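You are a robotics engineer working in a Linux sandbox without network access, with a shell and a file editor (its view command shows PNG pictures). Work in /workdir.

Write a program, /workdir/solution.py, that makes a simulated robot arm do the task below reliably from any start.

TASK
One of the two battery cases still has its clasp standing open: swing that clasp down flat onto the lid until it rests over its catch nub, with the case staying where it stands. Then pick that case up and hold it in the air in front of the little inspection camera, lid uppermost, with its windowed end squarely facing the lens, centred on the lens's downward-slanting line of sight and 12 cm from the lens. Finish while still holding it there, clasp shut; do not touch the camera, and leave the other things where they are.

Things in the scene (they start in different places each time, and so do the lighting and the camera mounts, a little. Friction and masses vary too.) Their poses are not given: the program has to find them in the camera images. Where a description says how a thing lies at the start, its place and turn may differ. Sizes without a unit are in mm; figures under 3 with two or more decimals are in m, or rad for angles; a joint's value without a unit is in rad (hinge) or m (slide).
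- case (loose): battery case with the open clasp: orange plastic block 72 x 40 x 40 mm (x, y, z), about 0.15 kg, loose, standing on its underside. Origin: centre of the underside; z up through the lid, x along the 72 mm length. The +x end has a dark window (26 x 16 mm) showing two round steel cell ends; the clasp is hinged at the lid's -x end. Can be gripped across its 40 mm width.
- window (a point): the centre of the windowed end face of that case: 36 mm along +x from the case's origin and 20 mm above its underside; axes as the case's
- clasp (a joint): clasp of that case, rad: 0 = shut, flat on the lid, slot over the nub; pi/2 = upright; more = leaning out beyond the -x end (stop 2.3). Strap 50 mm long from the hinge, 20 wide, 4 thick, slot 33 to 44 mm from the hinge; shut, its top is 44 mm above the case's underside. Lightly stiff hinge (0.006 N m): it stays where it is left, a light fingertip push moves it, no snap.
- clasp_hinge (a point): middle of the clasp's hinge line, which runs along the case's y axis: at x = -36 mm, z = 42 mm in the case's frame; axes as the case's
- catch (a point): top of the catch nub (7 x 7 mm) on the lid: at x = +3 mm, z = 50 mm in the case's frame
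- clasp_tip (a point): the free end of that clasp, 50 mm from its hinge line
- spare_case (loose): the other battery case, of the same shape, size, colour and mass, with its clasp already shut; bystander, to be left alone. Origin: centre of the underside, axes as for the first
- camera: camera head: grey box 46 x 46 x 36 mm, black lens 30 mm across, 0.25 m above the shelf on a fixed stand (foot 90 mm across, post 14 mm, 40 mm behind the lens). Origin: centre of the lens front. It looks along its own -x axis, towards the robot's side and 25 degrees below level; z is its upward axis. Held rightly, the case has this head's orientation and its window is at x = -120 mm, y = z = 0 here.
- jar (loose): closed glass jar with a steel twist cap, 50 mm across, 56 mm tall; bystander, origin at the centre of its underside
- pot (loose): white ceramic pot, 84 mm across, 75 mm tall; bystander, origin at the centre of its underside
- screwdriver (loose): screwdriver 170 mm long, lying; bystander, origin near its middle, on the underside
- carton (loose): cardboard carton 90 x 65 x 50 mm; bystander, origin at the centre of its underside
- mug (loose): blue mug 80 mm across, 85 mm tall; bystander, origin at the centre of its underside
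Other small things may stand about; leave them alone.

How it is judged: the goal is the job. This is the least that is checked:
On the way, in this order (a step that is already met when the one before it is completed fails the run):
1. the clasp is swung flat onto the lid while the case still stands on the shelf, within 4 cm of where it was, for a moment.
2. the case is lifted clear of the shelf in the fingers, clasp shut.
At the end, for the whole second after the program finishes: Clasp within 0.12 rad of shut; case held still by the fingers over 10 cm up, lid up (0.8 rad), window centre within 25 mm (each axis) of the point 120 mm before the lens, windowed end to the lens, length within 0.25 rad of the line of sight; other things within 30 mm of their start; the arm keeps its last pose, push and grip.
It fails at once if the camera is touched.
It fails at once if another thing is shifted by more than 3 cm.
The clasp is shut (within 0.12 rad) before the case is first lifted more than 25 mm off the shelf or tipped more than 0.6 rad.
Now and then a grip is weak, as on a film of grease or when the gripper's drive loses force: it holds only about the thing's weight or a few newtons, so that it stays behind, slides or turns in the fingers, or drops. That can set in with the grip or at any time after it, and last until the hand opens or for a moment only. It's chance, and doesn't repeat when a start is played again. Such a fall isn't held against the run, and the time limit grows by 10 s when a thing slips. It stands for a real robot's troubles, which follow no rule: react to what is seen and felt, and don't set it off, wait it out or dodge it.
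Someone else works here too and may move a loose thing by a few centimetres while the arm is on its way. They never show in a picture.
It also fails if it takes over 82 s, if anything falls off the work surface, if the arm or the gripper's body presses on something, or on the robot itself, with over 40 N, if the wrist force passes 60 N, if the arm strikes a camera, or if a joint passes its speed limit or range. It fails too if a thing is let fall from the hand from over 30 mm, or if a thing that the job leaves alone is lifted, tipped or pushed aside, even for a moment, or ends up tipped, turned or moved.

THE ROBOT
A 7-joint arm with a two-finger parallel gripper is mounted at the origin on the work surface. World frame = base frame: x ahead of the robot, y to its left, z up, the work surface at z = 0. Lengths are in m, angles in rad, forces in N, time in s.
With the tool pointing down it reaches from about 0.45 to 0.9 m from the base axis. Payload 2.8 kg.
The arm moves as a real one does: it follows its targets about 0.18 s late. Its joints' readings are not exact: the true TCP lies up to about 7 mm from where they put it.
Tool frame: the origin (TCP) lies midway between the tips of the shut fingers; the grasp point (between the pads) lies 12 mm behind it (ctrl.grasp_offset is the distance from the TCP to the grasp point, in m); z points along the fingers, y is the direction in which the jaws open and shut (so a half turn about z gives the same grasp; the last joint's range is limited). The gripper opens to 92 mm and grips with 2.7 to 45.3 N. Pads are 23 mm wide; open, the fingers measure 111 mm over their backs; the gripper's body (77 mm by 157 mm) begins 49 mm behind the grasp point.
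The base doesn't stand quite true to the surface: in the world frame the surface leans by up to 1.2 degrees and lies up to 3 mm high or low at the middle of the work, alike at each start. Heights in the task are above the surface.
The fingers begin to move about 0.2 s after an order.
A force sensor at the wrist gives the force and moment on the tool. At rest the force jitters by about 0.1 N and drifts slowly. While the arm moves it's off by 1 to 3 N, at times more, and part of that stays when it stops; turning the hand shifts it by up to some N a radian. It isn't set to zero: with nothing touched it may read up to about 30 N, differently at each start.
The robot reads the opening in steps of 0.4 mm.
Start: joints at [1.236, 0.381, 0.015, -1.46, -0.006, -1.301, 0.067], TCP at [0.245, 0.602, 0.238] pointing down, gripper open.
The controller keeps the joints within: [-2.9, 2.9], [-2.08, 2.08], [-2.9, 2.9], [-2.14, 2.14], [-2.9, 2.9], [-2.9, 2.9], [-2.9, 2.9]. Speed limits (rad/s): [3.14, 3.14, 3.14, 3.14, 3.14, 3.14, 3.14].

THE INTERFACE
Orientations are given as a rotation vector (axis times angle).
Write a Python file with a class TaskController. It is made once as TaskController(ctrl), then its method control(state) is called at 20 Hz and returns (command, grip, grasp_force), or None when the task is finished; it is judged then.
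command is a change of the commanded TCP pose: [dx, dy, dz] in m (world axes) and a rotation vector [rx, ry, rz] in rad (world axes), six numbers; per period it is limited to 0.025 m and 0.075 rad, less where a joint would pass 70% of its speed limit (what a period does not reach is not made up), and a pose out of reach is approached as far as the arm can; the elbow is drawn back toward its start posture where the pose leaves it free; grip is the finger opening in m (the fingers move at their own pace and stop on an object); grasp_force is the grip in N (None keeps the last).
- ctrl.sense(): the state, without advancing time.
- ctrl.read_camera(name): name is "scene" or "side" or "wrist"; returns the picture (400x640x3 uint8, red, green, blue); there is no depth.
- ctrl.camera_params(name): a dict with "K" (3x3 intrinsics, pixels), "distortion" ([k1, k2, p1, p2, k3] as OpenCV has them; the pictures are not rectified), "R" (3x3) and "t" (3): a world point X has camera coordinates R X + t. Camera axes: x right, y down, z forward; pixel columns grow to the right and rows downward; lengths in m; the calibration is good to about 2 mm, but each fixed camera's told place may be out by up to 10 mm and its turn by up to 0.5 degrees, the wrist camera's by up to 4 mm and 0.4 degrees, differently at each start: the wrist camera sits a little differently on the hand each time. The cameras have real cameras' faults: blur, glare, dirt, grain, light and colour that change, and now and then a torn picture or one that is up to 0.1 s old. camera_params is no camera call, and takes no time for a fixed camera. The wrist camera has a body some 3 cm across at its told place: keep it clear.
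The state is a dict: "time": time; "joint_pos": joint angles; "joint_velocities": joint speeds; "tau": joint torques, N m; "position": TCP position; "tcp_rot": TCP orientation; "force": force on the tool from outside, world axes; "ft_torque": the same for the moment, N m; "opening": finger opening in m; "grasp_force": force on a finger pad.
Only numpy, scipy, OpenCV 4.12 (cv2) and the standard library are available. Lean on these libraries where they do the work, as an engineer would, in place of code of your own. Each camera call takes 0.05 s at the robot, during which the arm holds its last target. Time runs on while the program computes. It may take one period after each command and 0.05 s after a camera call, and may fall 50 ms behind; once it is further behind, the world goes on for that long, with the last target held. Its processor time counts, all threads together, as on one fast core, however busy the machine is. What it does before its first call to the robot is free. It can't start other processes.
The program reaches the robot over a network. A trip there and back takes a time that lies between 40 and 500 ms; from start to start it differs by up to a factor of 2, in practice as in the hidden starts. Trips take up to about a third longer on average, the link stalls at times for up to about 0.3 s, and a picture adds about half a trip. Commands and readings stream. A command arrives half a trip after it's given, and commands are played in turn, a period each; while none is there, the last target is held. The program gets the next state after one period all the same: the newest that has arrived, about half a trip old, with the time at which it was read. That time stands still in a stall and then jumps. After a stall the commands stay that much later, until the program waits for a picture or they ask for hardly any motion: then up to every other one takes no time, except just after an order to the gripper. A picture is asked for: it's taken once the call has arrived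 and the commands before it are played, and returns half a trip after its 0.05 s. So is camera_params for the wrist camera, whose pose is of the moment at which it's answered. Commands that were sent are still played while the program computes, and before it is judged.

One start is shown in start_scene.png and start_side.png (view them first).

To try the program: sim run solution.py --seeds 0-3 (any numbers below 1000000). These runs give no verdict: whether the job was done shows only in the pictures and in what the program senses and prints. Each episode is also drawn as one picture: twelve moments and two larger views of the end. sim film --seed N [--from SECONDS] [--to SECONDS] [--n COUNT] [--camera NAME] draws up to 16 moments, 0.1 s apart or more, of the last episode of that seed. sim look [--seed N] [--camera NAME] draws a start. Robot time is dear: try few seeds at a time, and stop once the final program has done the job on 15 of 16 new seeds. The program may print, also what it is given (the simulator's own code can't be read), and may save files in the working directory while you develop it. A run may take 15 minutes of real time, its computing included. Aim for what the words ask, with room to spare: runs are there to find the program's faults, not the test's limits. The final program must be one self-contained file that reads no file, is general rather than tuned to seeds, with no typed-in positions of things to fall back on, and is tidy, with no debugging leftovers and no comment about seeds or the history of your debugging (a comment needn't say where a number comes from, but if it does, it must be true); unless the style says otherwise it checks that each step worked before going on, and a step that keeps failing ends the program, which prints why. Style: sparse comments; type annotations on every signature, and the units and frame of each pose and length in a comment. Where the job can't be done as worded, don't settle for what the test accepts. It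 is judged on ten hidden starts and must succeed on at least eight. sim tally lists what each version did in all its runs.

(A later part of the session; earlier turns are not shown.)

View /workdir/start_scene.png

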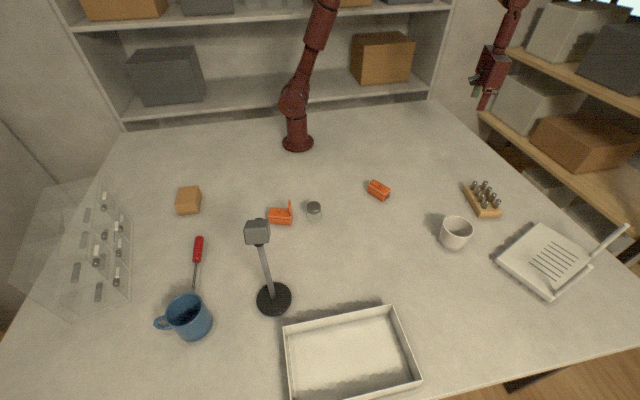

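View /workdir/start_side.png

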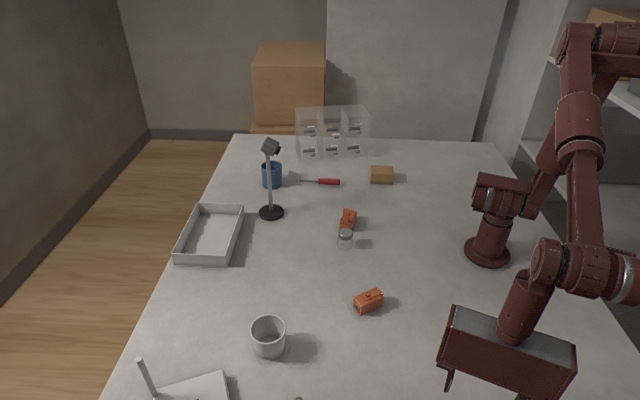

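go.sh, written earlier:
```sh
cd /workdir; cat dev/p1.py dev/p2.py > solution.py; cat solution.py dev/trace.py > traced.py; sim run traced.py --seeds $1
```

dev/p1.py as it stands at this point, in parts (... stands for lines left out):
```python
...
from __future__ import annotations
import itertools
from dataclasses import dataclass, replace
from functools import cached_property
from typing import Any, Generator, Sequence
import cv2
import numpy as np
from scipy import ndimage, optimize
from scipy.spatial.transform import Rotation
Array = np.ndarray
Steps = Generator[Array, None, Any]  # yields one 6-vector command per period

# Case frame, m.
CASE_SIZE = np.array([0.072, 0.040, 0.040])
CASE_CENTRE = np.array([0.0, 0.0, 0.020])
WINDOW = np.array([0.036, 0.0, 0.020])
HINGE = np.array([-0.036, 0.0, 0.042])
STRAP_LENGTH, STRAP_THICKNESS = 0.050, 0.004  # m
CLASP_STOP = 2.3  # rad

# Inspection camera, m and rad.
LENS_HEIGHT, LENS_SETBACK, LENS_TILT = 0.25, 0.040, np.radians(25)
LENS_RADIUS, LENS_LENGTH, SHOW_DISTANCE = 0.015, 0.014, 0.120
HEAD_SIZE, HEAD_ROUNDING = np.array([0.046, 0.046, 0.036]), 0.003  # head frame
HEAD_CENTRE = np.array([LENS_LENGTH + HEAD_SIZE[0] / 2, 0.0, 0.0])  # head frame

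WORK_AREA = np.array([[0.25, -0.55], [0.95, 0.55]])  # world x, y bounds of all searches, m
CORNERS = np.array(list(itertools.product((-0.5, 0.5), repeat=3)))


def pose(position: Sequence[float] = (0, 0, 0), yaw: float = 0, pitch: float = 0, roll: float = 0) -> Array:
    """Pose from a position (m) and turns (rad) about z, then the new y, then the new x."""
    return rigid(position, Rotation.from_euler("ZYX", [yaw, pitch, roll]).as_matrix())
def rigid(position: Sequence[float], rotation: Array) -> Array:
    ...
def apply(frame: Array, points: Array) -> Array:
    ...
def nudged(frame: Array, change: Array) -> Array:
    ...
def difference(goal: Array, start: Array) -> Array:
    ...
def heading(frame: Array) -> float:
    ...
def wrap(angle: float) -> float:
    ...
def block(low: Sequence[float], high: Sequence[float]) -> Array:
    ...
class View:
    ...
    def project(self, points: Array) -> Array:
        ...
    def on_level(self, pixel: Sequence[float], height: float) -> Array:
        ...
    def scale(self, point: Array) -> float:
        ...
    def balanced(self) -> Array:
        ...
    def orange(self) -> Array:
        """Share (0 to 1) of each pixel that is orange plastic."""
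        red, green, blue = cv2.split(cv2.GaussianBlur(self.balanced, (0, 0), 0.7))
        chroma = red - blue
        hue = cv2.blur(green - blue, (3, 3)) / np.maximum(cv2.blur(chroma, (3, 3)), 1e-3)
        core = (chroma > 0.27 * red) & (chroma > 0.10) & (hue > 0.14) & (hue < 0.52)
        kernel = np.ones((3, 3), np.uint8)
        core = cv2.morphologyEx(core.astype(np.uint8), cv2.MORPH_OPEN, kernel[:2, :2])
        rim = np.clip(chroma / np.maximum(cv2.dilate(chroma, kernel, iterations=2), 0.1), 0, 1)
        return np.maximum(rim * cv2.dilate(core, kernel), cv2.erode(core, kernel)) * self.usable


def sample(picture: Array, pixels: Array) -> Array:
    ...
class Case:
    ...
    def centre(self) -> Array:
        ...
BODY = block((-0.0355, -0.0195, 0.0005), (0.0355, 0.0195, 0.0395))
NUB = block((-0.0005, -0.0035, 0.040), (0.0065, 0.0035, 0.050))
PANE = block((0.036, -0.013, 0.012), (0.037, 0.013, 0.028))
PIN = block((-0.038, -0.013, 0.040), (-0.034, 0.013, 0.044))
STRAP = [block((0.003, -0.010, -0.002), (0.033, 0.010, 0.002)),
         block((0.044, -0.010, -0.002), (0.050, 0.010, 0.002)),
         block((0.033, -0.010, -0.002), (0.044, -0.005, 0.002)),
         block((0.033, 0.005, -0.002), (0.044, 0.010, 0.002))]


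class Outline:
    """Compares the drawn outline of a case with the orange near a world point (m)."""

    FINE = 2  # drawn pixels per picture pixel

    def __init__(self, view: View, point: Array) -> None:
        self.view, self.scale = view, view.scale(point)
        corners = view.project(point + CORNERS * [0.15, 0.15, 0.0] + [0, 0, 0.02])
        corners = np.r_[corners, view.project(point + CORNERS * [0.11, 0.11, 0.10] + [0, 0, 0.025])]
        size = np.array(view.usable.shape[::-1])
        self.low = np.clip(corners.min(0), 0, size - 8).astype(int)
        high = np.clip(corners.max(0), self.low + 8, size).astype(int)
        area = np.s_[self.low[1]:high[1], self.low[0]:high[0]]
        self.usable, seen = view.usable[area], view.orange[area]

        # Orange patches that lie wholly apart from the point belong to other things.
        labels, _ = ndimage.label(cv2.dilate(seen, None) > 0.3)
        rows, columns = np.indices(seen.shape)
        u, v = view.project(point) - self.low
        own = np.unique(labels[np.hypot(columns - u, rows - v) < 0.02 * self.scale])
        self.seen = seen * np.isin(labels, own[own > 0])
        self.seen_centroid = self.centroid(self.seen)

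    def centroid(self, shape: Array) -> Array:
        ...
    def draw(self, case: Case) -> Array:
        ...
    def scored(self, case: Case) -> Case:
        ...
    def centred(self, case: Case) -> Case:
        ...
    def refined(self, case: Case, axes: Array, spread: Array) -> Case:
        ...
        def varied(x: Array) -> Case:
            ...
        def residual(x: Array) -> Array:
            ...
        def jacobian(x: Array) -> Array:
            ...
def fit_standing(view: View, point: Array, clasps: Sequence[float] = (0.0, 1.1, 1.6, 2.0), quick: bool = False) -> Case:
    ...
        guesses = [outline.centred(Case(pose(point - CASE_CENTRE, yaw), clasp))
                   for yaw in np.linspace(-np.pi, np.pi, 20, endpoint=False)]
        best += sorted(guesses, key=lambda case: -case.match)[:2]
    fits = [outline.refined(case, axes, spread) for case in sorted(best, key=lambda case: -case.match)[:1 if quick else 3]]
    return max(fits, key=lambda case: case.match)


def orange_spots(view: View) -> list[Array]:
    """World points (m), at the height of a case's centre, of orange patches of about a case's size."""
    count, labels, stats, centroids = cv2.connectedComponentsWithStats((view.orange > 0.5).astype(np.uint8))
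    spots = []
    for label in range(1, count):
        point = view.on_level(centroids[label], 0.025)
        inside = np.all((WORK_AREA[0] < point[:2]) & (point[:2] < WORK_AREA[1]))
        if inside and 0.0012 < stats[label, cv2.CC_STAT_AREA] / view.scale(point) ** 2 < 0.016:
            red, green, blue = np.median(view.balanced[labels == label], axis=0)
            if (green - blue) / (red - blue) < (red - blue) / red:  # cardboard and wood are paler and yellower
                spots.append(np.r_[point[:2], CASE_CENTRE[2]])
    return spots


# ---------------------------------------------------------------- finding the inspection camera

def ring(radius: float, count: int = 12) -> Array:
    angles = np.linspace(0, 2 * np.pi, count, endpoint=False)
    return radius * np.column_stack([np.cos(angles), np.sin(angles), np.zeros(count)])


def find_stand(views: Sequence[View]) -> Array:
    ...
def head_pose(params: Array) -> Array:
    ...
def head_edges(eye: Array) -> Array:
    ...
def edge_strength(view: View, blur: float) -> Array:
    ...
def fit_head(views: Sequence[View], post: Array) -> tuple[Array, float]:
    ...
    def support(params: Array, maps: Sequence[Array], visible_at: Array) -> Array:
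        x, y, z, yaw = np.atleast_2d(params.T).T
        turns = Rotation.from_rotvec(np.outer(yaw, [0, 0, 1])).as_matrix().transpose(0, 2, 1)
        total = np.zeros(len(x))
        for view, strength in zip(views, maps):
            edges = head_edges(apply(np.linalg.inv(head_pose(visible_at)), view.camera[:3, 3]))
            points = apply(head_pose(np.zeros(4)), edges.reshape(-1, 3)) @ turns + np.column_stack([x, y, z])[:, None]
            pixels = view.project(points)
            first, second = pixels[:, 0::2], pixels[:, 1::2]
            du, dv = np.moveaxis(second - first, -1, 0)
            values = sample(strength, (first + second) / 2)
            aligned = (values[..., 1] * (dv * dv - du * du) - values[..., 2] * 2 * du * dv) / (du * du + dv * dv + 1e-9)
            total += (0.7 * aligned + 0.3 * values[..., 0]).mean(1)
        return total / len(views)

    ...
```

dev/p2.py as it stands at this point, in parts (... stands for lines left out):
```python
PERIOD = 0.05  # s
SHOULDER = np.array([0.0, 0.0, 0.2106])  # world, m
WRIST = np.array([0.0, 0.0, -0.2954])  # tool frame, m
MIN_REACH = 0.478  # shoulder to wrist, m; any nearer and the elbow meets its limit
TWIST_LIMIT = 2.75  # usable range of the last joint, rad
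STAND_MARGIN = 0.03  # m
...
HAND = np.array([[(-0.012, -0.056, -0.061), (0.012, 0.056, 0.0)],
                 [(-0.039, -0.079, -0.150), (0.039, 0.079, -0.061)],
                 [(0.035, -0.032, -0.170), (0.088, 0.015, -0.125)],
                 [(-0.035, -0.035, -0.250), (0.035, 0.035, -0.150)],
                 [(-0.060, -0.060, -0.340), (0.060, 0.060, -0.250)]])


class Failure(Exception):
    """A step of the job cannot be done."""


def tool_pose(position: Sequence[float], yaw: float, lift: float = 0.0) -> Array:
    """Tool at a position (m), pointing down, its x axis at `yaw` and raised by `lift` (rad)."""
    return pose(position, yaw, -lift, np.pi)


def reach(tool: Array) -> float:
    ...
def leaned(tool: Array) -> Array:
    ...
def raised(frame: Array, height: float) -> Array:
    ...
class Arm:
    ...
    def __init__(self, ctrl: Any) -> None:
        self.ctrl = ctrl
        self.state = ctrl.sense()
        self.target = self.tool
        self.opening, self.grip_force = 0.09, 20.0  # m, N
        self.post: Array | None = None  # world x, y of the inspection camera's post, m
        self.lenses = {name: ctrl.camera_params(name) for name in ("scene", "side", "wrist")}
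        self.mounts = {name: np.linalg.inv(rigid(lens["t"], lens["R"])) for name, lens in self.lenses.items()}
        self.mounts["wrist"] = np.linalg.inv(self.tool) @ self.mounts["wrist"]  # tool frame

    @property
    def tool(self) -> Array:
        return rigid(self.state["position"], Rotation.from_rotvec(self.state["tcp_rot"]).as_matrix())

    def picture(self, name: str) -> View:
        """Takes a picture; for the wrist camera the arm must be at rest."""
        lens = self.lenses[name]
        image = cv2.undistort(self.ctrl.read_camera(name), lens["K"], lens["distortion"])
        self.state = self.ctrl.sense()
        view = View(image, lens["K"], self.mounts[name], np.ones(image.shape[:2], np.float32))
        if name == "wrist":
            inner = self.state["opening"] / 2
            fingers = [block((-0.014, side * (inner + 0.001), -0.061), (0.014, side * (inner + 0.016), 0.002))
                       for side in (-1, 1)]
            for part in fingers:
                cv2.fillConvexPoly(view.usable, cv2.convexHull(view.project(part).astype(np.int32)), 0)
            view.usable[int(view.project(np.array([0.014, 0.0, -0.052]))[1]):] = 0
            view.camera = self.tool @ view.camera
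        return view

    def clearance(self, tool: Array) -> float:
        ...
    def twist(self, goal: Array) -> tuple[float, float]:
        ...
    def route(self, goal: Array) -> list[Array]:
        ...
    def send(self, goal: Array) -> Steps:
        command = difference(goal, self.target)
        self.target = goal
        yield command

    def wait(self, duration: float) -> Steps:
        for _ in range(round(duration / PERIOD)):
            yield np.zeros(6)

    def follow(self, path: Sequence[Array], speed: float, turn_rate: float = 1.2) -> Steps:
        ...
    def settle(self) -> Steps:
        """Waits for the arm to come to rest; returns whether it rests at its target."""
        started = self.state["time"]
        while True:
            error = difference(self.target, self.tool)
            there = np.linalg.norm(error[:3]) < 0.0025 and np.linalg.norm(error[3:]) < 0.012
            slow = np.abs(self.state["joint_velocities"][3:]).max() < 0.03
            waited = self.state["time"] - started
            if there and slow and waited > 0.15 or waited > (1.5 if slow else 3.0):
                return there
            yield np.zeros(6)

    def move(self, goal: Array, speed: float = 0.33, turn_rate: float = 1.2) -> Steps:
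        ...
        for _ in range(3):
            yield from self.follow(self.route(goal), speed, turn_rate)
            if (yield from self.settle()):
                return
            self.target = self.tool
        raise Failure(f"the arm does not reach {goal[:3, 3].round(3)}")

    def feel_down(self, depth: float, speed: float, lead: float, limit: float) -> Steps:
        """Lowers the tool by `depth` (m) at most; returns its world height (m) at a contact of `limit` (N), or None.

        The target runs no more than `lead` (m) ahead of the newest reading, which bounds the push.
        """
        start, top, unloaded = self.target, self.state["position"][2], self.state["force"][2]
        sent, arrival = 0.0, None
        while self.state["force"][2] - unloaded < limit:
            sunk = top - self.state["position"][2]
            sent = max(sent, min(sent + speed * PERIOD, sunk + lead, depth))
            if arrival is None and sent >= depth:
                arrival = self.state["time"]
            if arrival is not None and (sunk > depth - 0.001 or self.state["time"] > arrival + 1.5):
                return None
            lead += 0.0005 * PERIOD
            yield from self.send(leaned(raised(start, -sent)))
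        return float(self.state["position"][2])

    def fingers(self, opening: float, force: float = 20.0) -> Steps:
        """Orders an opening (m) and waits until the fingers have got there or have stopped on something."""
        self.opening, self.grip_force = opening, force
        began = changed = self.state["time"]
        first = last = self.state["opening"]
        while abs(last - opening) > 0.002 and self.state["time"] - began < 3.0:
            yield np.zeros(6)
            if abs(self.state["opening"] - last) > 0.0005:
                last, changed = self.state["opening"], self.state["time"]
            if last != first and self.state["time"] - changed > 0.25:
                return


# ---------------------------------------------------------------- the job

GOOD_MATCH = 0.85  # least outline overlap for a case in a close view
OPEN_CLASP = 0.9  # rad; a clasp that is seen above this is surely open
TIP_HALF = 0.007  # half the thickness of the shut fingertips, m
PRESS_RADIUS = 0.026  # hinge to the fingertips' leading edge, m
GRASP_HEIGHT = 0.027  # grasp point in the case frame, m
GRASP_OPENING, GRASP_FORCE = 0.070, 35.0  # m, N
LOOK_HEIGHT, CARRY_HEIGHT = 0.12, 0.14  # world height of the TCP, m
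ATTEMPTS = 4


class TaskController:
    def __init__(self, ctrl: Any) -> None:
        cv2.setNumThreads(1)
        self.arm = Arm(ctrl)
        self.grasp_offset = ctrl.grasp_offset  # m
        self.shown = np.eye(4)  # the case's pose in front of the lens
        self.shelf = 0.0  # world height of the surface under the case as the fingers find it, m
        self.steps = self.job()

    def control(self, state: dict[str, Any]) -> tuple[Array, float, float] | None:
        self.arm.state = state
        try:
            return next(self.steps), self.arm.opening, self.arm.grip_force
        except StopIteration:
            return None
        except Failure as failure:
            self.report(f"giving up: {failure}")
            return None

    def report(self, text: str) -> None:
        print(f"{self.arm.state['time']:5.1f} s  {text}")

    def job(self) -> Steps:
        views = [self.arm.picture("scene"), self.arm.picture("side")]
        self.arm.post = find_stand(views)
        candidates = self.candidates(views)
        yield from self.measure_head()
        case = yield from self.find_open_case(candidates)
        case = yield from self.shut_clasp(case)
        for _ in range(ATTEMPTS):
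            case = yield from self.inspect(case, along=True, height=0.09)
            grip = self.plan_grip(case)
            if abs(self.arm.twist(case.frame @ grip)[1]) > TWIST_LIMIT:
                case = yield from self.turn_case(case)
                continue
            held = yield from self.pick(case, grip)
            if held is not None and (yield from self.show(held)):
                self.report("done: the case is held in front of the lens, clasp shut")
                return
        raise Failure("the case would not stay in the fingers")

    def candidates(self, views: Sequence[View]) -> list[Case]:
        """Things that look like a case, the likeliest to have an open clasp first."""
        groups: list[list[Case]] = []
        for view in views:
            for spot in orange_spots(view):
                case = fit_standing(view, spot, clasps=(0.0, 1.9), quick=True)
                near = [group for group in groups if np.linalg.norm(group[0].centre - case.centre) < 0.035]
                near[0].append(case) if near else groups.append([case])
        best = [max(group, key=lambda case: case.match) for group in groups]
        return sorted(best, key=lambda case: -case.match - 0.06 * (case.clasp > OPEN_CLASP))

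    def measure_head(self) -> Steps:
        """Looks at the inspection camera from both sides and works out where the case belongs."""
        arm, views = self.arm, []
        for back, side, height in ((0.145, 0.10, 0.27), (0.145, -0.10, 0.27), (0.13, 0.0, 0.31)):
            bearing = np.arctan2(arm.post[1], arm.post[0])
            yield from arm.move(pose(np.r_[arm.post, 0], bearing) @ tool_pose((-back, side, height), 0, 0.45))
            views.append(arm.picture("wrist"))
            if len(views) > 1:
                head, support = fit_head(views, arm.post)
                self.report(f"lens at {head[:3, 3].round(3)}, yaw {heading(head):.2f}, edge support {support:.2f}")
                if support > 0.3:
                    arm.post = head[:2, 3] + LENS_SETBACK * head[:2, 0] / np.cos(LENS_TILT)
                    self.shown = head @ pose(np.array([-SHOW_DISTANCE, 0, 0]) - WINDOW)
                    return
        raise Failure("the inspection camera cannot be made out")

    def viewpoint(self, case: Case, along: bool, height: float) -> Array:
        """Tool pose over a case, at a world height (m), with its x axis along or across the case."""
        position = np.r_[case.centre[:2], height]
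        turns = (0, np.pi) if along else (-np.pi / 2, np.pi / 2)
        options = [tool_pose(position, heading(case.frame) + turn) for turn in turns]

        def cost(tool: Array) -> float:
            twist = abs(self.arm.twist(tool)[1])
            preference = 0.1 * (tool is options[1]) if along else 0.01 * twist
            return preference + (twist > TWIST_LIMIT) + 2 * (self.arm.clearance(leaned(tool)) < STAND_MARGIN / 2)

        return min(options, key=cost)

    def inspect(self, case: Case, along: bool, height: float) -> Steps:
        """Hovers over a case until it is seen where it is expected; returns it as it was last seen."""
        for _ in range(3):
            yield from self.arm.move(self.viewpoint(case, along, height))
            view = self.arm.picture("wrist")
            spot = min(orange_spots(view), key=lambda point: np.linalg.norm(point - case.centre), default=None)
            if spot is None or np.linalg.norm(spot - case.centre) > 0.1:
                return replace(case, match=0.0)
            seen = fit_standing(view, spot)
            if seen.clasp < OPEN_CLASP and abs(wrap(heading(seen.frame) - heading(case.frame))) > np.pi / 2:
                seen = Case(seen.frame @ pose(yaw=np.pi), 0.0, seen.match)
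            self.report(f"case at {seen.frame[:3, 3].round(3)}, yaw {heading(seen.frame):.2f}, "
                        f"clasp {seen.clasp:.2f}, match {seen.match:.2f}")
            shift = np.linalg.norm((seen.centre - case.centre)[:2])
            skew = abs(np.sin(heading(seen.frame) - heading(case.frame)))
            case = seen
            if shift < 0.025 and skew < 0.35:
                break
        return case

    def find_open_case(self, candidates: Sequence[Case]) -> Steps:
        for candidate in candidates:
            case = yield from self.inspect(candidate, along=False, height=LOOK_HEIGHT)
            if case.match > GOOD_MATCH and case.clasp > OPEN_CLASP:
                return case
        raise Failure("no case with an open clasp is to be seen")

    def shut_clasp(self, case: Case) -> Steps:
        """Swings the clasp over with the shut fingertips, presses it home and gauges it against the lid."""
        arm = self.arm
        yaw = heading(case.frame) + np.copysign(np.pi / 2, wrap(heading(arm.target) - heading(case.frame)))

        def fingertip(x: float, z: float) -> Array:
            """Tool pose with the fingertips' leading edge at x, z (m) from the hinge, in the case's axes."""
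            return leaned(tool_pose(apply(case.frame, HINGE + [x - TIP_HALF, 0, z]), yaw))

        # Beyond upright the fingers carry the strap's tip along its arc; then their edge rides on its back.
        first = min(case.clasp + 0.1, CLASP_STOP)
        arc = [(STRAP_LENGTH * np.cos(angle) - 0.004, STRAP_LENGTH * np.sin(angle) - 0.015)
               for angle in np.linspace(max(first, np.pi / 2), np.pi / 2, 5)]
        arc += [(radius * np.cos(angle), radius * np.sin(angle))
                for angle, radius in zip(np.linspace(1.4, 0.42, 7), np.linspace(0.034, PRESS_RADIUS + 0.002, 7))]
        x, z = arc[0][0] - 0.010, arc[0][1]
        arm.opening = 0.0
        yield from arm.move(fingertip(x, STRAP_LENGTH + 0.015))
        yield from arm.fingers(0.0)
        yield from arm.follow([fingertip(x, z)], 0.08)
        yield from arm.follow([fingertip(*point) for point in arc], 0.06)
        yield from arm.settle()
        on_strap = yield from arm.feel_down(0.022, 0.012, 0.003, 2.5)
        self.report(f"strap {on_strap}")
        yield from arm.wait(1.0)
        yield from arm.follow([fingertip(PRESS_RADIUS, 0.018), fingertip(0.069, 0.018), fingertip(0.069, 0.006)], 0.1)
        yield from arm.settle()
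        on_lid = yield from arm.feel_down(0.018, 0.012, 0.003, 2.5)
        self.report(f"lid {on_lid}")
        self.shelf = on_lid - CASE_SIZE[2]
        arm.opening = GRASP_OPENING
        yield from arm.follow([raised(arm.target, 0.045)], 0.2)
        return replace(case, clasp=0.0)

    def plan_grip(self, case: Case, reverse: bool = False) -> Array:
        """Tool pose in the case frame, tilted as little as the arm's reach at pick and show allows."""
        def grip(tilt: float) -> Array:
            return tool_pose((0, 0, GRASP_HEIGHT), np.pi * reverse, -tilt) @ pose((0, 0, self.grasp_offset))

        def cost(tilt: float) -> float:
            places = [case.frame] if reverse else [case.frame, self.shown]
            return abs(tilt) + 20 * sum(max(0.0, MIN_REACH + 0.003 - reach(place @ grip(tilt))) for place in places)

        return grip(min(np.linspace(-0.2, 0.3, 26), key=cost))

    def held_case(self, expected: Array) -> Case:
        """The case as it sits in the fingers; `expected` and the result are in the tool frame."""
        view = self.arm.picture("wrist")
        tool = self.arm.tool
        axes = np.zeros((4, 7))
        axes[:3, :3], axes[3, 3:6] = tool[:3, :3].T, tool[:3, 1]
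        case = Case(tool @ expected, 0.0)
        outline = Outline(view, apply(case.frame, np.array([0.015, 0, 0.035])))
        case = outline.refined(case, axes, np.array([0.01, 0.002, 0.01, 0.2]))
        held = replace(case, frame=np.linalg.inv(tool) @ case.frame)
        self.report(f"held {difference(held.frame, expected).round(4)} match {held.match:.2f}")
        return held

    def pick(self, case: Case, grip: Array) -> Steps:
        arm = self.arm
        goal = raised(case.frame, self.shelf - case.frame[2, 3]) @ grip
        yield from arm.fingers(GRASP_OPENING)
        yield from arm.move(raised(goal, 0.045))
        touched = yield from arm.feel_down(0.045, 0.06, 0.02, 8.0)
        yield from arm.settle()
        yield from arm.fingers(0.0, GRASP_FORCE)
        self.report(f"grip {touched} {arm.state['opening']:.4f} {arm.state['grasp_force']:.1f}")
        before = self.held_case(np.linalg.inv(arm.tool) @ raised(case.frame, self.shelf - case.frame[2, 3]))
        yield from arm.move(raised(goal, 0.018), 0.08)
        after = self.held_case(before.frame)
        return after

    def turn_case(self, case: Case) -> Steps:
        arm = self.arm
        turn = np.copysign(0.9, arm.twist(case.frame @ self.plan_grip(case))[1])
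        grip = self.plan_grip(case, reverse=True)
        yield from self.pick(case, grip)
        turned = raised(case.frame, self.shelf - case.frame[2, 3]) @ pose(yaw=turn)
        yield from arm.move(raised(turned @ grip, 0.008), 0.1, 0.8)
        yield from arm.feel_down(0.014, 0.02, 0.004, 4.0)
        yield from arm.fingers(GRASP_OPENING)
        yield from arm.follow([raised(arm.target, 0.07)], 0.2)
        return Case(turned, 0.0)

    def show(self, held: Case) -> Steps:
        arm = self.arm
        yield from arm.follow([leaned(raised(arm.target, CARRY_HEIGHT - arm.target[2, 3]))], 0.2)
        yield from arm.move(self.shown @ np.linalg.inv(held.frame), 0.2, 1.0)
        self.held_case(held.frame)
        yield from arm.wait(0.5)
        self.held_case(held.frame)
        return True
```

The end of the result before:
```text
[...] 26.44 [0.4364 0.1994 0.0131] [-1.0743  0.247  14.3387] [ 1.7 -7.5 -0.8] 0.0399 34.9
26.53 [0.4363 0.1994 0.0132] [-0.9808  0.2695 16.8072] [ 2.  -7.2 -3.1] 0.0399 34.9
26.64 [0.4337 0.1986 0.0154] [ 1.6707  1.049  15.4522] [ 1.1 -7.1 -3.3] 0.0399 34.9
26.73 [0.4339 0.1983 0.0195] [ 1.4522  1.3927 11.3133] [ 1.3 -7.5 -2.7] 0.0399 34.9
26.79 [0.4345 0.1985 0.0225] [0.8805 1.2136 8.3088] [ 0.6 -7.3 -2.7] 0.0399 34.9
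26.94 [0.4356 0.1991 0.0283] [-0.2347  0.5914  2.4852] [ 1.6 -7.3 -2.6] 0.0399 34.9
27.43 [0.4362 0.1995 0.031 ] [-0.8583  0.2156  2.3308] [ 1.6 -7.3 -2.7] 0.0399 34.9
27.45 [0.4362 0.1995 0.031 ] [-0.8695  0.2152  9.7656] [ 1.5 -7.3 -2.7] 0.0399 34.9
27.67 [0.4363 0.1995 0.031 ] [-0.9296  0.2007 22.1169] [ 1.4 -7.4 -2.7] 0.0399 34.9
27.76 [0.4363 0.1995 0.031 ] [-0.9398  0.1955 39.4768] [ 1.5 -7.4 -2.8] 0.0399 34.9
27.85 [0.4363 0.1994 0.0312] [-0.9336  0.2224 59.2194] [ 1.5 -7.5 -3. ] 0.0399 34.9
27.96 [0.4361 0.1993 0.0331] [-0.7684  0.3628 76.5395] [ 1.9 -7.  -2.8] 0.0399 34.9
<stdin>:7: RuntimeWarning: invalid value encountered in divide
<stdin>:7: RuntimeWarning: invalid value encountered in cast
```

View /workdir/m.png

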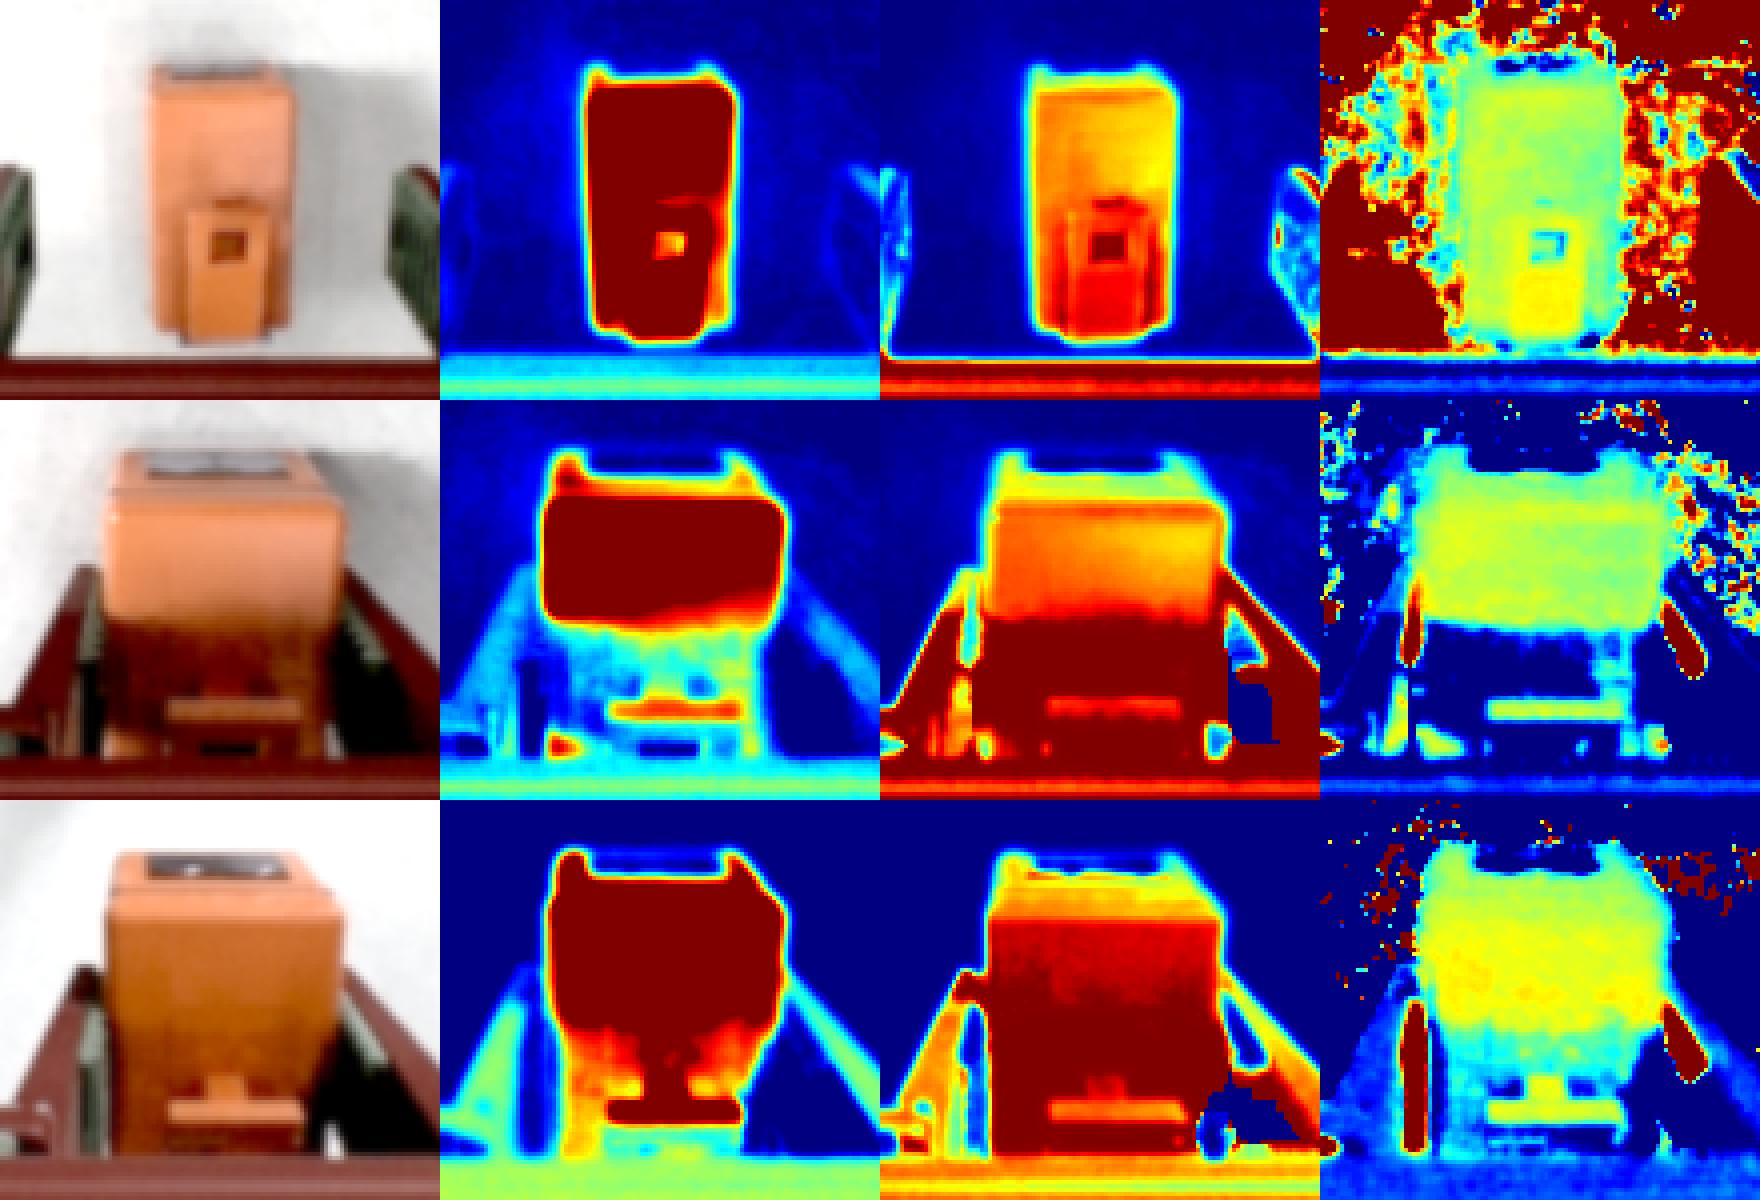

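```bash
cd /workdir; python3 - <<'E'
s=open('dev/p1.py').read()
a=s.index('# Inspection camera, m');b=s.index('WORK_AREA =')
s=s[:a]+'''# Inspection camera, m and rad. The sizes are those that its edges show in the pictures.
LENS_HEIGHT, LENS_SETBACK, LENS_TILT = 0.25, 0.040, np.radians(25)
LENS_RADIUS, LENS_LENGTH, SHOW_DISTANCE = 0.0143, 0.012, 0.120
HEAD_SIZE, HEAD_ROUNDING = np.array([0.042, 0.044, 0.034]), 0.004  # head frame
HEAD_CENTRE = np.array([LENS_LENGTH + HEAD_SIZE[0] / 2, 0.0, 0.0])  # head frame

'''+s[b:]
s=s.replace("total = np.zeros(len(x))","total = np.ones(len(x))").replace("total += (0.7 * aligned + 0.3 * values[..., 0]).mean(1)\n        return total / len(views)","total *= np.maximum((0.7 * aligned + 0.3 * values[..., 0]).mean(1), 0.01)\n        return total ** (1 / len(views))")
s=s.replace("core = (chroma > 0.27 * red) & (chroma > 0.10) & (hue > 0.14) & (hue < 0.52)","""shaded = (chroma > 0.85 * red) & (red < 0.35)  # deep shade leaves nothing but red
        core = (chroma > 0.27 * red) & (chroma > 0.07) & ((hue > 0.14) | shaded) & (hue < 0.52)""")
open('dev/p1.py','w').write(s)

s=open('dev/p2.py').read()
s=s.replace('''def tool_pose(''','''class Slip(Exception):
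    """The fingers do not hold the case as they should."""


def tool_pose(''',1)
s=s.replace('''        self.post: Array''','''        self.gripping = False  # while set, every command checks the grip
        self.post: Array''')
s=s.replace('''    def picture(self''','''    @property
    def has_case(self) -> bool:
        return abs(self.state["opening"] - CASE_SIZE[1]) < 0.005

    def picture(self''')
s=s.replace('''        command = difference(goal, self.target)
''','''        if self.gripping and not self.has_case:
            raise Slip("the fingers are empty")
        if self.gripping and self.state["grasp_force"] < self.grip_force / 3:
            raise Slip(f"the grip is down to {self.state['grasp_force']:.1f} N")
        command = difference(goal, self.target)
''')
s=s.replace("            yield np.zeros(6)","            yield from self.send(self.target)")
a=s.index('    def feel_down');b=s.index('    def fingers')
s=s[:a]+'''    def feel_down(self, depth: float, lead: float, limit: float) -> Steps:
        """Lowers the tool by `depth` (m) at most; returns its world height (m) at a contact of `limit` (N), or None.

        The target runs no more than `lead` (m) ahead of the newest reading, which bounds the push.
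        """
        start, unloaded = self.target, self.state["force"][2]
        sent, last_sent = 0.0, self.state["time"]
        while self.state["force"][2] - unloaded < limit:
            sunk = start[2, 3] - self.state["position"][2]
            stuck = self.state["time"] - last_sent > 1.2
            if sent >= depth and (sunk > depth - 0.0015 or stuck):
                return None
            lead += 0.0005 * stuck
            ahead = min(sent + lead / 6, sunk + lead, depth)
            if ahead > sent + 2e-5:
                last_sent = self.state["time"]
            sent = max(sent, ahead)
            yield from self.send(leaned(raised(start, -sent)))
        return float(self.state["position"][2])

    def rise(self, height: float, speed: float = 0.2) -> Steps:
        """Moves straight up or down to a world height (m) and waits there."""
        yield from self.follow([leaned(raised(self.target, height - self.target[2, 3]))], speed)
        yield from self.settle()

'''+s[b:]
s=s.replace('''        self.opening, self.grip_force = opening, force
        began''','''        self.opening, self.grip_force, self.gripping = opening, force, False
        began''')
a=s.index('class TaskController')
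s=s[:a]+'''class TaskController:
    def __init__(self, ctrl: Any) -> None:
        cv2.setNumThreads(1)
        self.arm = Arm(ctrl)
        self.grasp_offset = ctrl.grasp_offset  # m
        self.shown = np.eye(4)  # the case's pose in front of the lens
        self.place = np.eye(4)  # the case's pose where it was picked up
        self.shelf = 0.0  # world height of the surface under the case as the fingers find it, m
        self.others: list[Array] = []  # world positions of the other orange things, m
        self.held = np.eye(4)  # the case's pose in the tool frame
        self.held_seen = np.eye(4)  # the same pose as the wrist camera reads it
        self.steps = self.job()

    def control(self, state: dict[str, Any]) -> tuple[Array, float, float] | None:
        self.arm.state = state
        try:
            return next(self.steps), self.arm.opening, self.arm.grip_force
        except StopIteration:
            return None
        except Failure as failure:
            self.report(f"giving up: {failure}")
            return None

    def report(self, text: str) -> None:
        print(f"{self.arm.state['time']:5.1f} s  {text}")

    def job(self) -> Steps:
        views = [self.arm.picture("scene"), self.arm.picture("side")]
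        self.arm.post = find_stand(views)
        candidates = find_cases(views)
        yield from self.measure_head()
        case = yield from self.find_open_case(candidates)
        case = yield from self.shut_clasp(case)
        for _ in range(ATTEMPTS):
            case = yield from self.inspect(case, along=True, height=0.09)
            if case.match < GOOD_MATCH or case.clasp > OPEN_CLASP:
                case = yield from self.find_again(case.centre)
                continue
            twist = self.arm.twist(case.frame @ self.plan_grip(case, reverse=False))[1]
            try:
                yield from self.pick(case, reverse=abs(twist) > TWIST_LIMIT)
                if abs(twist) > TWIST_LIMIT:
                    self.report("turning the case, as the hand cannot turn far enough")
                    case = yield from self.put_down(self.place @ pose(yaw=np.copysign(0.8, twist)))
                    continue
                yield from self.show()
                self.report("done: the case is held in front of the lens, clasp shut")
                return
            except Slip as slip:
                self.report(f"slip: {slip}")
                case = yield from self.recover()
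        raise Failure("the case could not be picked up and held")

    # ------------------------------------------------------------ looking

    def measure_head(self) -> Steps:
        """Looks at the inspection camera from both sides and works out where the case belongs."""
        arm, views = self.arm, []
        for back, side, height in ((0.145, 0.10, 0.27), (0.145, -0.10, 0.27), (0.13, 0.0, 0.31)):
            bearing = np.arctan2(arm.post[1], arm.post[0])
            yield from arm.move(pose(np.r_[arm.post, 0], bearing) @ tool_pose((-back, side, height), 0, 0.45))
            views.append(arm.picture("wrist"))
            if len(views) > 1:
                head, support = fit_head(views, arm.post)
                self.report(f"lens at {head[:3, 3].round(3)}, yaw {heading(head):.2f}, edge support {support:.2f}")
                if support > 0.3 and abs(head[2, 3] - LENS_HEIGHT) < 0.018:
                    arm.post = head[:2, 3] + LENS_SETBACK * head[:2, 0] / np.cos(LENS_TILT)
                    self.shown = head @ pose(np.array([-SHOW_DISTANCE, 0, 0]) - WINDOW)
                    return
        raise Failure("the inspection camera cannot be made out")

    def viewpoint(self, case: Case, along: bool, height: float) -> Array:
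        """Tool pose over a case, at a world height (m), with its x axis along or across the case."""
        turns, setback = ((0, np.pi), 0.0) if along else ((-np.pi / 2, np.pi / 2), 0.02)
        options = [tool_pose(np.r_[case.centre[:2], height], heading(case.frame) + turn) @ pose((-setback, 0, 0))
                   for turn in turns]

        def cost(tool: Array) -> float:
            twist = abs(self.arm.twist(tool)[1])
            preference = 0.1 * (tool is options[1]) if along else 0.01 * twist
            return preference + (twist > TWIST_LIMIT) + 2 * (self.arm.clearance(leaned(tool)) < STAND_MARGIN / 2)

        return min(options, key=cost)

    def inspect(self, case: Case, along: bool, height: float) -> Steps:
        """Hovers over a case until it is seen where it is expected; returns it as it was last seen."""
        for attempt in range(3):
            yield from self.arm.move(self.viewpoint(case, along, height))
            view = self.arm.picture("wrist")
            spot = min(orange_spots(view), key=lambda point: np.linalg.norm(point - case.centre), default=None)
            if spot is None or np.linalg.norm(spot - case.centre) > 0.1:
                return replace(case, match=0.0)
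            seen = fit_standing(view, spot)
            if seen.clasp < OPEN_CLASP and abs(wrap(heading(seen.frame) - heading(case.frame))) > np.pi / 2:
                seen = Case(seen.frame @ pose(yaw=np.pi), 0.0, seen.match)  # shut, both ends look much alike
            self.report(f"case at {seen.frame[:3, 3].round(3)}, yaw {heading(seen.frame):.2f}, "
                        f"clasp {seen.clasp:.2f}, match {seen.match:.2f}")
            shift = np.linalg.norm((seen.centre - case.centre)[:2])
            skew = abs(np.sin(heading(seen.frame) - heading(case.frame)))
            case = seen
            if shift < 0.025 and skew < 0.35 and (seen.match > GOOD_MATCH or attempt > 0):
                break
        return case

    def find_open_case(self, candidates: Sequence[Case]) -> Steps:
        for candidate in candidates:
            case = yield from self.inspect(candidate, along=False, height=LOOK_HEIGHT)
            if case.match > GOOD_MATCH and case.clasp > OPEN_CLASP:
                self.others = [other.centre for other in candidates if other is not candidate]
                return case
        raise Failure("no case with an open clasp is to be seen")

    def find_again(self, point: Array) -> Steps:
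        """Finds the case that was lost near a world point (m) and makes sure of its clasp."""
        raise Failure("lost")
        yield

    # ------------------------------------------------------------ the clasp

    def shut_clasp(self, case: Case) -> Steps:
        for _ in range(ATTEMPTS):
            if (yield from self.swing_clasp(case)):
                return replace(case, clasp=0.0)
            case = yield from self.inspect(case, along=False, height=LOOK_HEIGHT)
            if case.match < GOOD_MATCH:
                raise Failure("the case is no longer to be seen")
            case.clasp += 0.2
        raise Failure("the clasp will not shut")

    def swing_clasp(self, case: Case) -> Steps:
        """Swings the clasp over with the shut fingertips and presses it home; returns whether it lies flat."""
        arm = self.arm
        yaw = heading(case.frame) + np.copysign(np.pi / 2, wrap(heading(arm.target) - heading(case.frame)))

        def fingertip(x: float, z: float) -> Array:
            """Tool pose with the fingertips' leading edge at x, z (m) from the hinge, in the case's axes."""
            return leaned(tool_pose(apply(case.frame, HINGE + [x - TIP_HALF, 0, z]), yaw))

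        # Beyond upright the fingers carry the strap's tip along its arc; then their edge rides on its back.
        first = np.clip(case.clasp + 0.1, np.pi / 2, CLASP_STOP)
        arc = [(STRAP_LENGTH * np.cos(angle) - 0.004, STRAP_LENGTH * np.sin(angle) - 0.015)
               for angle in np.linspace(first, np.pi / 2, 5)]
        arc += [(radius * np.cos(angle), radius * np.sin(angle))
                for angle, radius in zip(np.linspace(1.4, 0.38, 7), np.linspace(0.034, PRESS_RADIUS + 0.002, 7))]
        behind = arc[0][0] - 0.010
        arm.opening = 0.0
        yield from arm.move(fingertip(behind, STRAP_LENGTH + 0.015))
        yield from arm.fingers(0.0)
        yield from arm.follow([fingertip(behind, arc[0][1])], 0.08)
        yield from arm.follow([fingertip(*point) for point in arc], 0.06)
        yield from arm.settle()
        on_strap = yield from arm.feel_down(0.021, 0.0025, 2.5)

        # A strap that lies flat stands just its own thickness above the bare lid.
        on_lid = None
        if on_strap is not None:
            level = on_strap - apply(case.frame, HINGE)[2]
            yield from arm.follow([fingertip(PRESS_RADIUS, level + 0.015)], 0.1)
            yield from arm.follow([fingertip(0.069, level + 0.015), fingertip(0.069, level + 0.001)], 0.1)
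            yield from arm.settle()
            on_lid = yield from arm.feel_down(0.015, 0.0025, 2.5)
        if on_lid is None:
            self.report("the fingers found no case under them")
            yield from arm.rise(LOOK_HEIGHT)
            yield from arm.fingers(0.09)
            return False
        self.shelf = on_lid - CASE_SIZE[2]
        flat = abs(on_strap - on_lid - STRAP_THICKNESS) < 0.0023
        self.report(f"strap stands {(on_strap - on_lid) * 1000:.1f} mm above the lid: {'shut' if flat else 'not shut'}")
        yield from arm.rise(on_lid + 0.045 if flat else LOOK_HEIGHT)
        arm.opening = GRASP_OPENING if flat else 0.09
        return flat

    # ------------------------------------------------------------ gripping and showing

    def plan_grip(self, case: Case, reverse: bool) -> Array:
        """Tool pose in the case frame, tilted as little as the arm's reach at pick and show allows."""
        def grip(tilt: float) -> Array:
            return tool_pose((0, 0, GRASP_HEIGHT), np.pi * reverse, -tilt) @ pose((0, 0, self.grasp_offset))

        def cost(tilt: float) -> float:
            places = [case.frame] if reverse else [case.frame, self.shown]
            return abs(tilt) + 20 * sum(max(0.0, MIN_REACH + 0.003 - reach(place @ grip(tilt))) for place in places)

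        return grip(min(np.linspace(-0.2, 0.3, 26), key=cost))

    def read_held(self, expected: Array) -> Case:
        """The case as the wrist camera sees it between the fingers; both poses are in the tool frame."""
        view = self.arm.picture("wrist")
        view.camera = self.arm.mounts["wrist"]
        return fit_held(view, expected)

    def slide(self) -> float:
        """How far (m) the case's ends have moved in the fingers since the last look. Keeps `held` up to date."""
        seen = self.read_held(self.held_seen)
        ends = np.array([WINDOW, WINDOW * [-1, 1, 1]])
        moved = float(np.linalg.norm(apply(seen.frame, ends) - apply(self.held_seen, ends), axis=1).max())
        self.report(f"slide {moved:.4f} {difference(seen.frame, self.held_seen)[[0, 2, 4]].round(4)} match {seen.match:.2f}")
        if seen.match < HELD_MATCH:
            return np.inf
        if moved > SLIDE_NOISE:
            self.held = seen.frame @ np.linalg.inv(self.held_seen) @ self.held
            self.held_seen = seen.frame
        return moved

    def pick(self, case: Case, reverse: bool) -> Steps:
        """Grips the case and tries the grip with a short lift."""
        arm, grip = self.arm, self.plan_grip(case, reverse)
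        self.place = raised(case.frame, self.shelf - case.frame[2, 3])
        self.held = np.linalg.inv(grip)
        yield from arm.fingers(GRASP_OPENING)
        yield from arm.move(raised(self.place @ grip, 0.037))
        if (yield from arm.feel_down(0.037, 0.007, 6.0)) is not None:
            raise Slip("the hand met something on its way down")
        yield from arm.settle()
        yield from arm.fingers(0.0, GRASP_FORCE)
        arm.gripping = True
        yield from arm.wait(PERIOD)
        # The pads square and centre the case; only its slide and pitch between them are free.
        self.held = nudged(self.held, difference(np.linalg.inv(arm.tool) @ self.place, self.held) * [1, 0, 1, 0, 1, 0])
        seen = self.read_held(self.held)
        self.report(f"gripped {difference(seen.frame, self.held)[[0, 1, 2, 4]].round(4)} match {seen.match:.2f} {difference(self.held, pose(roll=np.pi, yaw=np.pi*reverse))[4]:.2f}")
        self.held_seen = seen.frame
        yield from arm.rise(arm.target[2, 3] + 0.018, 0.08)
        if self.slide() > SLIDE_NOISE:
            raise Slip("the case did not rise with the fingers")

    def show(self) -> Steps:
        """Carries the case to the lens, and ends once it has stayed still there."""
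        arm = self.arm
        yield from arm.rise(CARRY_HEIGHT)
        if self.slide() > SLIDE_NOISE:
            raise Slip("the case moved in the fingers as it was lifted")
        for _ in range(2):
            yield from arm.move(self.shown @ np.linalg.inv(self.held), 0.2, 1.0)
            moved = self.slide()
            if moved <= SLIDE_NOISE:
                yield from arm.wait(0.4)
                moved = self.slide()
            if moved <= SLIDE_NOISE:
                yield from arm.wait(PERIOD)
                return
            if moved > 0.012:
                break
        raise Slip("the case does not sit still in the fingers")

    def put_down(self, place: Array) -> Steps:
        """Stands the held case at a pose on the surface, lets go and rises; returns the case."""
        arm = self.arm
        goal = place @ np.linalg.inv(self.held)
        if np.linalg.norm((arm.target - goal)[:2, 3]) > 0.03:
            yield from arm.move(raised(goal, CARRY_HEIGHT - goal[2, 3]), 0.25, 1.0)
        height = np.clip(arm.target[2, 3] - goal[2, 3], 0.0, 0.010)
        yield from arm.move(raised(goal, height), 0.15, 0.8)
        yield from arm.feel_down(height + 0.005, 0.004, 4.0)
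        yield from arm.follow([raised(arm.target, max(0.0, arm.tool[2, 3] - arm.target[2, 3]))], 0.1)
        yield from arm.fingers(GRASP_OPENING)
        yield from arm.rise(0.09)
        return Case(place, 0.0)

    def recover(self) -> Steps:
        """Sets the case down for a fresh grip, or finds it where it fell; returns it standing."""
        arm = self.arm
        arm.gripping = False
        yield from arm.settle()
        if arm.has_case:
            self.slide()
            return (yield from self.put_down(self.place))
        return (yield from self.find_again(arm.tool[:3, 3]))
'''
s=s.replace("ATTEMPTS = 4","HELD_MATCH, SLIDE_NOISE = 0.6, 0.005  # least overlap for a held case; least slide that counts, m\nATTEMPTS = 4")
open('dev/p2.py','w').write(s)

s=open('dev/p1.py').read()
s=s.replace('''def orange_spots(''','''def fit_held(view: View, expected: Array) -> Case:
    """Best fit of a case between the fingers; the view's camera and both poses are in the tool frame."""
    view.usable[int(view.project(np.array([0.012, 0.0, -0.012]))[1]):] = 0  # the hand shades the rest
    outline = Outline(view, apply(expected, CASE_CENTRE) + [0.025, 0, -0.015], radius=0.06)
    return outline.refined(Case(expected, 0.0), np.eye(7)[[0, 1, 2, 4]], np.array([0.01, 0.004, 0.01, 0.2]))


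def orange_spots(''')
s=s.replace('''def __init__(self, view: View, point: Array) -> None:''','''def __init__(self, view: View, point: Array, radius: float = 0.075) -> None:''')
s=s.replace('''        corners = view.project(point + CORNERS * [0.15, 0.15, 0.0] + [0, 0, 0.02])
        corners = np.r_[corners, view.project(point + CORNERS * [0.11, 0.11, 0.10] + [0, 0, 0.025])]
''','''        corners = view.project(point + CORNERS * [2 * radius, 2 * radius, 0.08] + [0, 0, 0.02])
''')
s=s.replace('''# ---------------------------------------------------------------- finding the insp''','''def find_cases(views: Sequence[View]) -> list[Case]:
    """Things that look like a case, the likeliest to have an open clasp first."""
    fits = [fit_standing(view, spot, (0.0, 1.9), quick=True) for view in views for spot in orange_spots(view)]
    cases: list[Case] = []
    for fit in sorted(fits, key=lambda case: -case.match - 0.06 * (case.clasp > OPEN_CLASP)):
        if all(np.linalg.norm(fit.centre - case.centre) > 0.04 for case in cases):
            cases.append(fit)
    return cases


# ---------------------------------------------------------------- finding the insp''')
s=s.replace("CLASP_STOP = 2.3  # rad","CLASP_STOP = 2.3  # rad\nOPEN_CLASP = 0.9  # rad; from above, only a clasp that is open wider than this shows in the outline")
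open('dev/p1.py','w').write(s)
s=open('dev/p2.py').read()
s=s.replace("OPEN_CLASP = 0.9  # rad; a clasp that is seen above this is surely open\n","")
s=s.replace("np.array([0.014, 0.0, -0.052])","np.array([0.014, 0.0, -0.052])")
s=s.replace('''        view.camera = self.arm.mounts["wrist"]
''','''        view.camera = self.arm.mounts["wrist"]
''')
s=s.replace('''            for part in fingers:
''','''            for part in fingers if not self.has_case else ():
''')
open('dev/p2.py','w').write(s)
E
bash go.sh 4,6,7
```

```text
seed 4: ran (58.14 s, 1.69 s of it while the program computed)
  peaks (forces smoothed over 0.04 s; joint_speed as a share of its limit): {'wrist_N': 18.82, 'joint_speed': 0.46}
  printed:
      6.6 s  lens at [ 0.722 -0.014  0.246], yaw -0.23, edge support 0.51
    /workdir/data/r_2184514.pkl
     10.0 s  case at [ 0.474 -0.129 -0.003], yaw 3.11, clasp 1.99, match 0.91
     20.6 s  strap stands 4.2 mm above the lid: shut
     24.4 s  case at [ 0.474 -0.131 -0.002], yaw 3.12, clasp 0.89, match 0.95
     30.0 s  gripped [ 0.0003  0.0008  0.001  -0.0245] match 0.88 -0.00
     31.3 s  slide 0.0004 [0.     0.0003 0.0031] match 0.89
     31.3 s  turning the case, as the hand cannot turn far enough
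     42.8 s  case at [ 0.474 -0.13  -0.   ], yaw -2.38, clasp 0.21, match 0.95
     48.3 s  gripped [-0.0017  0.001  -0.0012 -0.1013] match 0.93 -0.00
     49.7 s  slide 0.0014 [-0.0005 -0.0007 -0.0202] match 0.93
     51.5 s  slide 0.0029 [-0.0016  0.0003 -0.0654] match 0.93
     55.1 s  slide 0.0013 [-0.0003  0.0012  0.0001] match 0.92
     55.9 s  slide 0.0015 [-0.0004  0.0011 -0.0088] match 0.92
     55.9 s  done: the case is held in front of the lens, clasp shut
seed 6: ran (39.05 s, 1.53 s of it while the program computed)
  peaks (forces smoothed over 0.04 s; joint_speed as a share of its limit): {'wrist_N': 9.39, 'joint_speed': 0.43}
  printed:
      5.9 s  lens at [0.65  0.066 0.253], yaw -0.07, edge support 0.45
    /workdir/data/r_2184512.pkl
      9.1 s  case at [ 0.588  0.299 -0.004], yaw 2.38, clasp 2.16, match 0.92
     19.4 s  strap stands 4.5 mm above the lid: shut
     24.1 s  case at [ 0.591  0.303 -0.001], yaw 2.32, clasp 0.19, match 0.92
     29.4 s  gripped [-0.0035  0.0023 -0.0038 -0.1366] match 0.91 0.08
     30.6 s  slide 0.0000 [0. 0. 0.] match 0.91
     32.5 s  slide 0.0009 [-0.0004 -0.0006 -0.0051] match 0.88
     36.2 s  slide 0.0003 [ 0.0003  0.0001 -0.0001] match 0.94
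     37.0 s  slide 0.0004 [ 0.0003  0.     -0.0034] match 0.94
     37.0 s  done: the case is held in front of the lens, clasp shut
seed 7: ran (39.51 s, 1.38 s of it while the program computed)
  peaks (forces smoothed over 0.04 s; joint_speed as a share of its limit): {'wrist_N': 11.54, 'joint_speed': 0.48}
  printed:
      6.9 s  lens at [0.699 0.109 0.253], yaw -0.14, edge support 0.47
    /workdir/data/r_2184514.pkl
     10.1 s  case at [ 0.455 -0.099 -0.003], yaw 0.61, clasp 1.72, match 0.94
     19.9 s  strap stands 4.3 mm above the lid: shut
     24.0 s  case at [ 0.456 -0.102 -0.   ], yaw 0.60, clasp 0.86, match 0.94
     30.1 s  gripped [-0.0003 -0.0001 -0.0007 -0.0263] match 0.91 0.02
     31.6 s  slide 0.0000 [0. 0. 0.] match 0.90
     33.5 s  slide 0.0000 [0. 0. 0.] match 0.91
     36.3 s  slide 0.0000 [0. 0. 0.] match 0.90
     37.2 s  slide 0.0000 [0. 0. 0.] match 0.90
     37.2 s  done: the case is held in front of the lens, clasp shut
seed 4 drawn, picture: /workdir/pics/film_8_4.png
seed 6 drawn, picture: /workdir/pics/film_8_6.png
seed 7 drawn, picture: /workdir/pics/film_8_7.png
3 run
```

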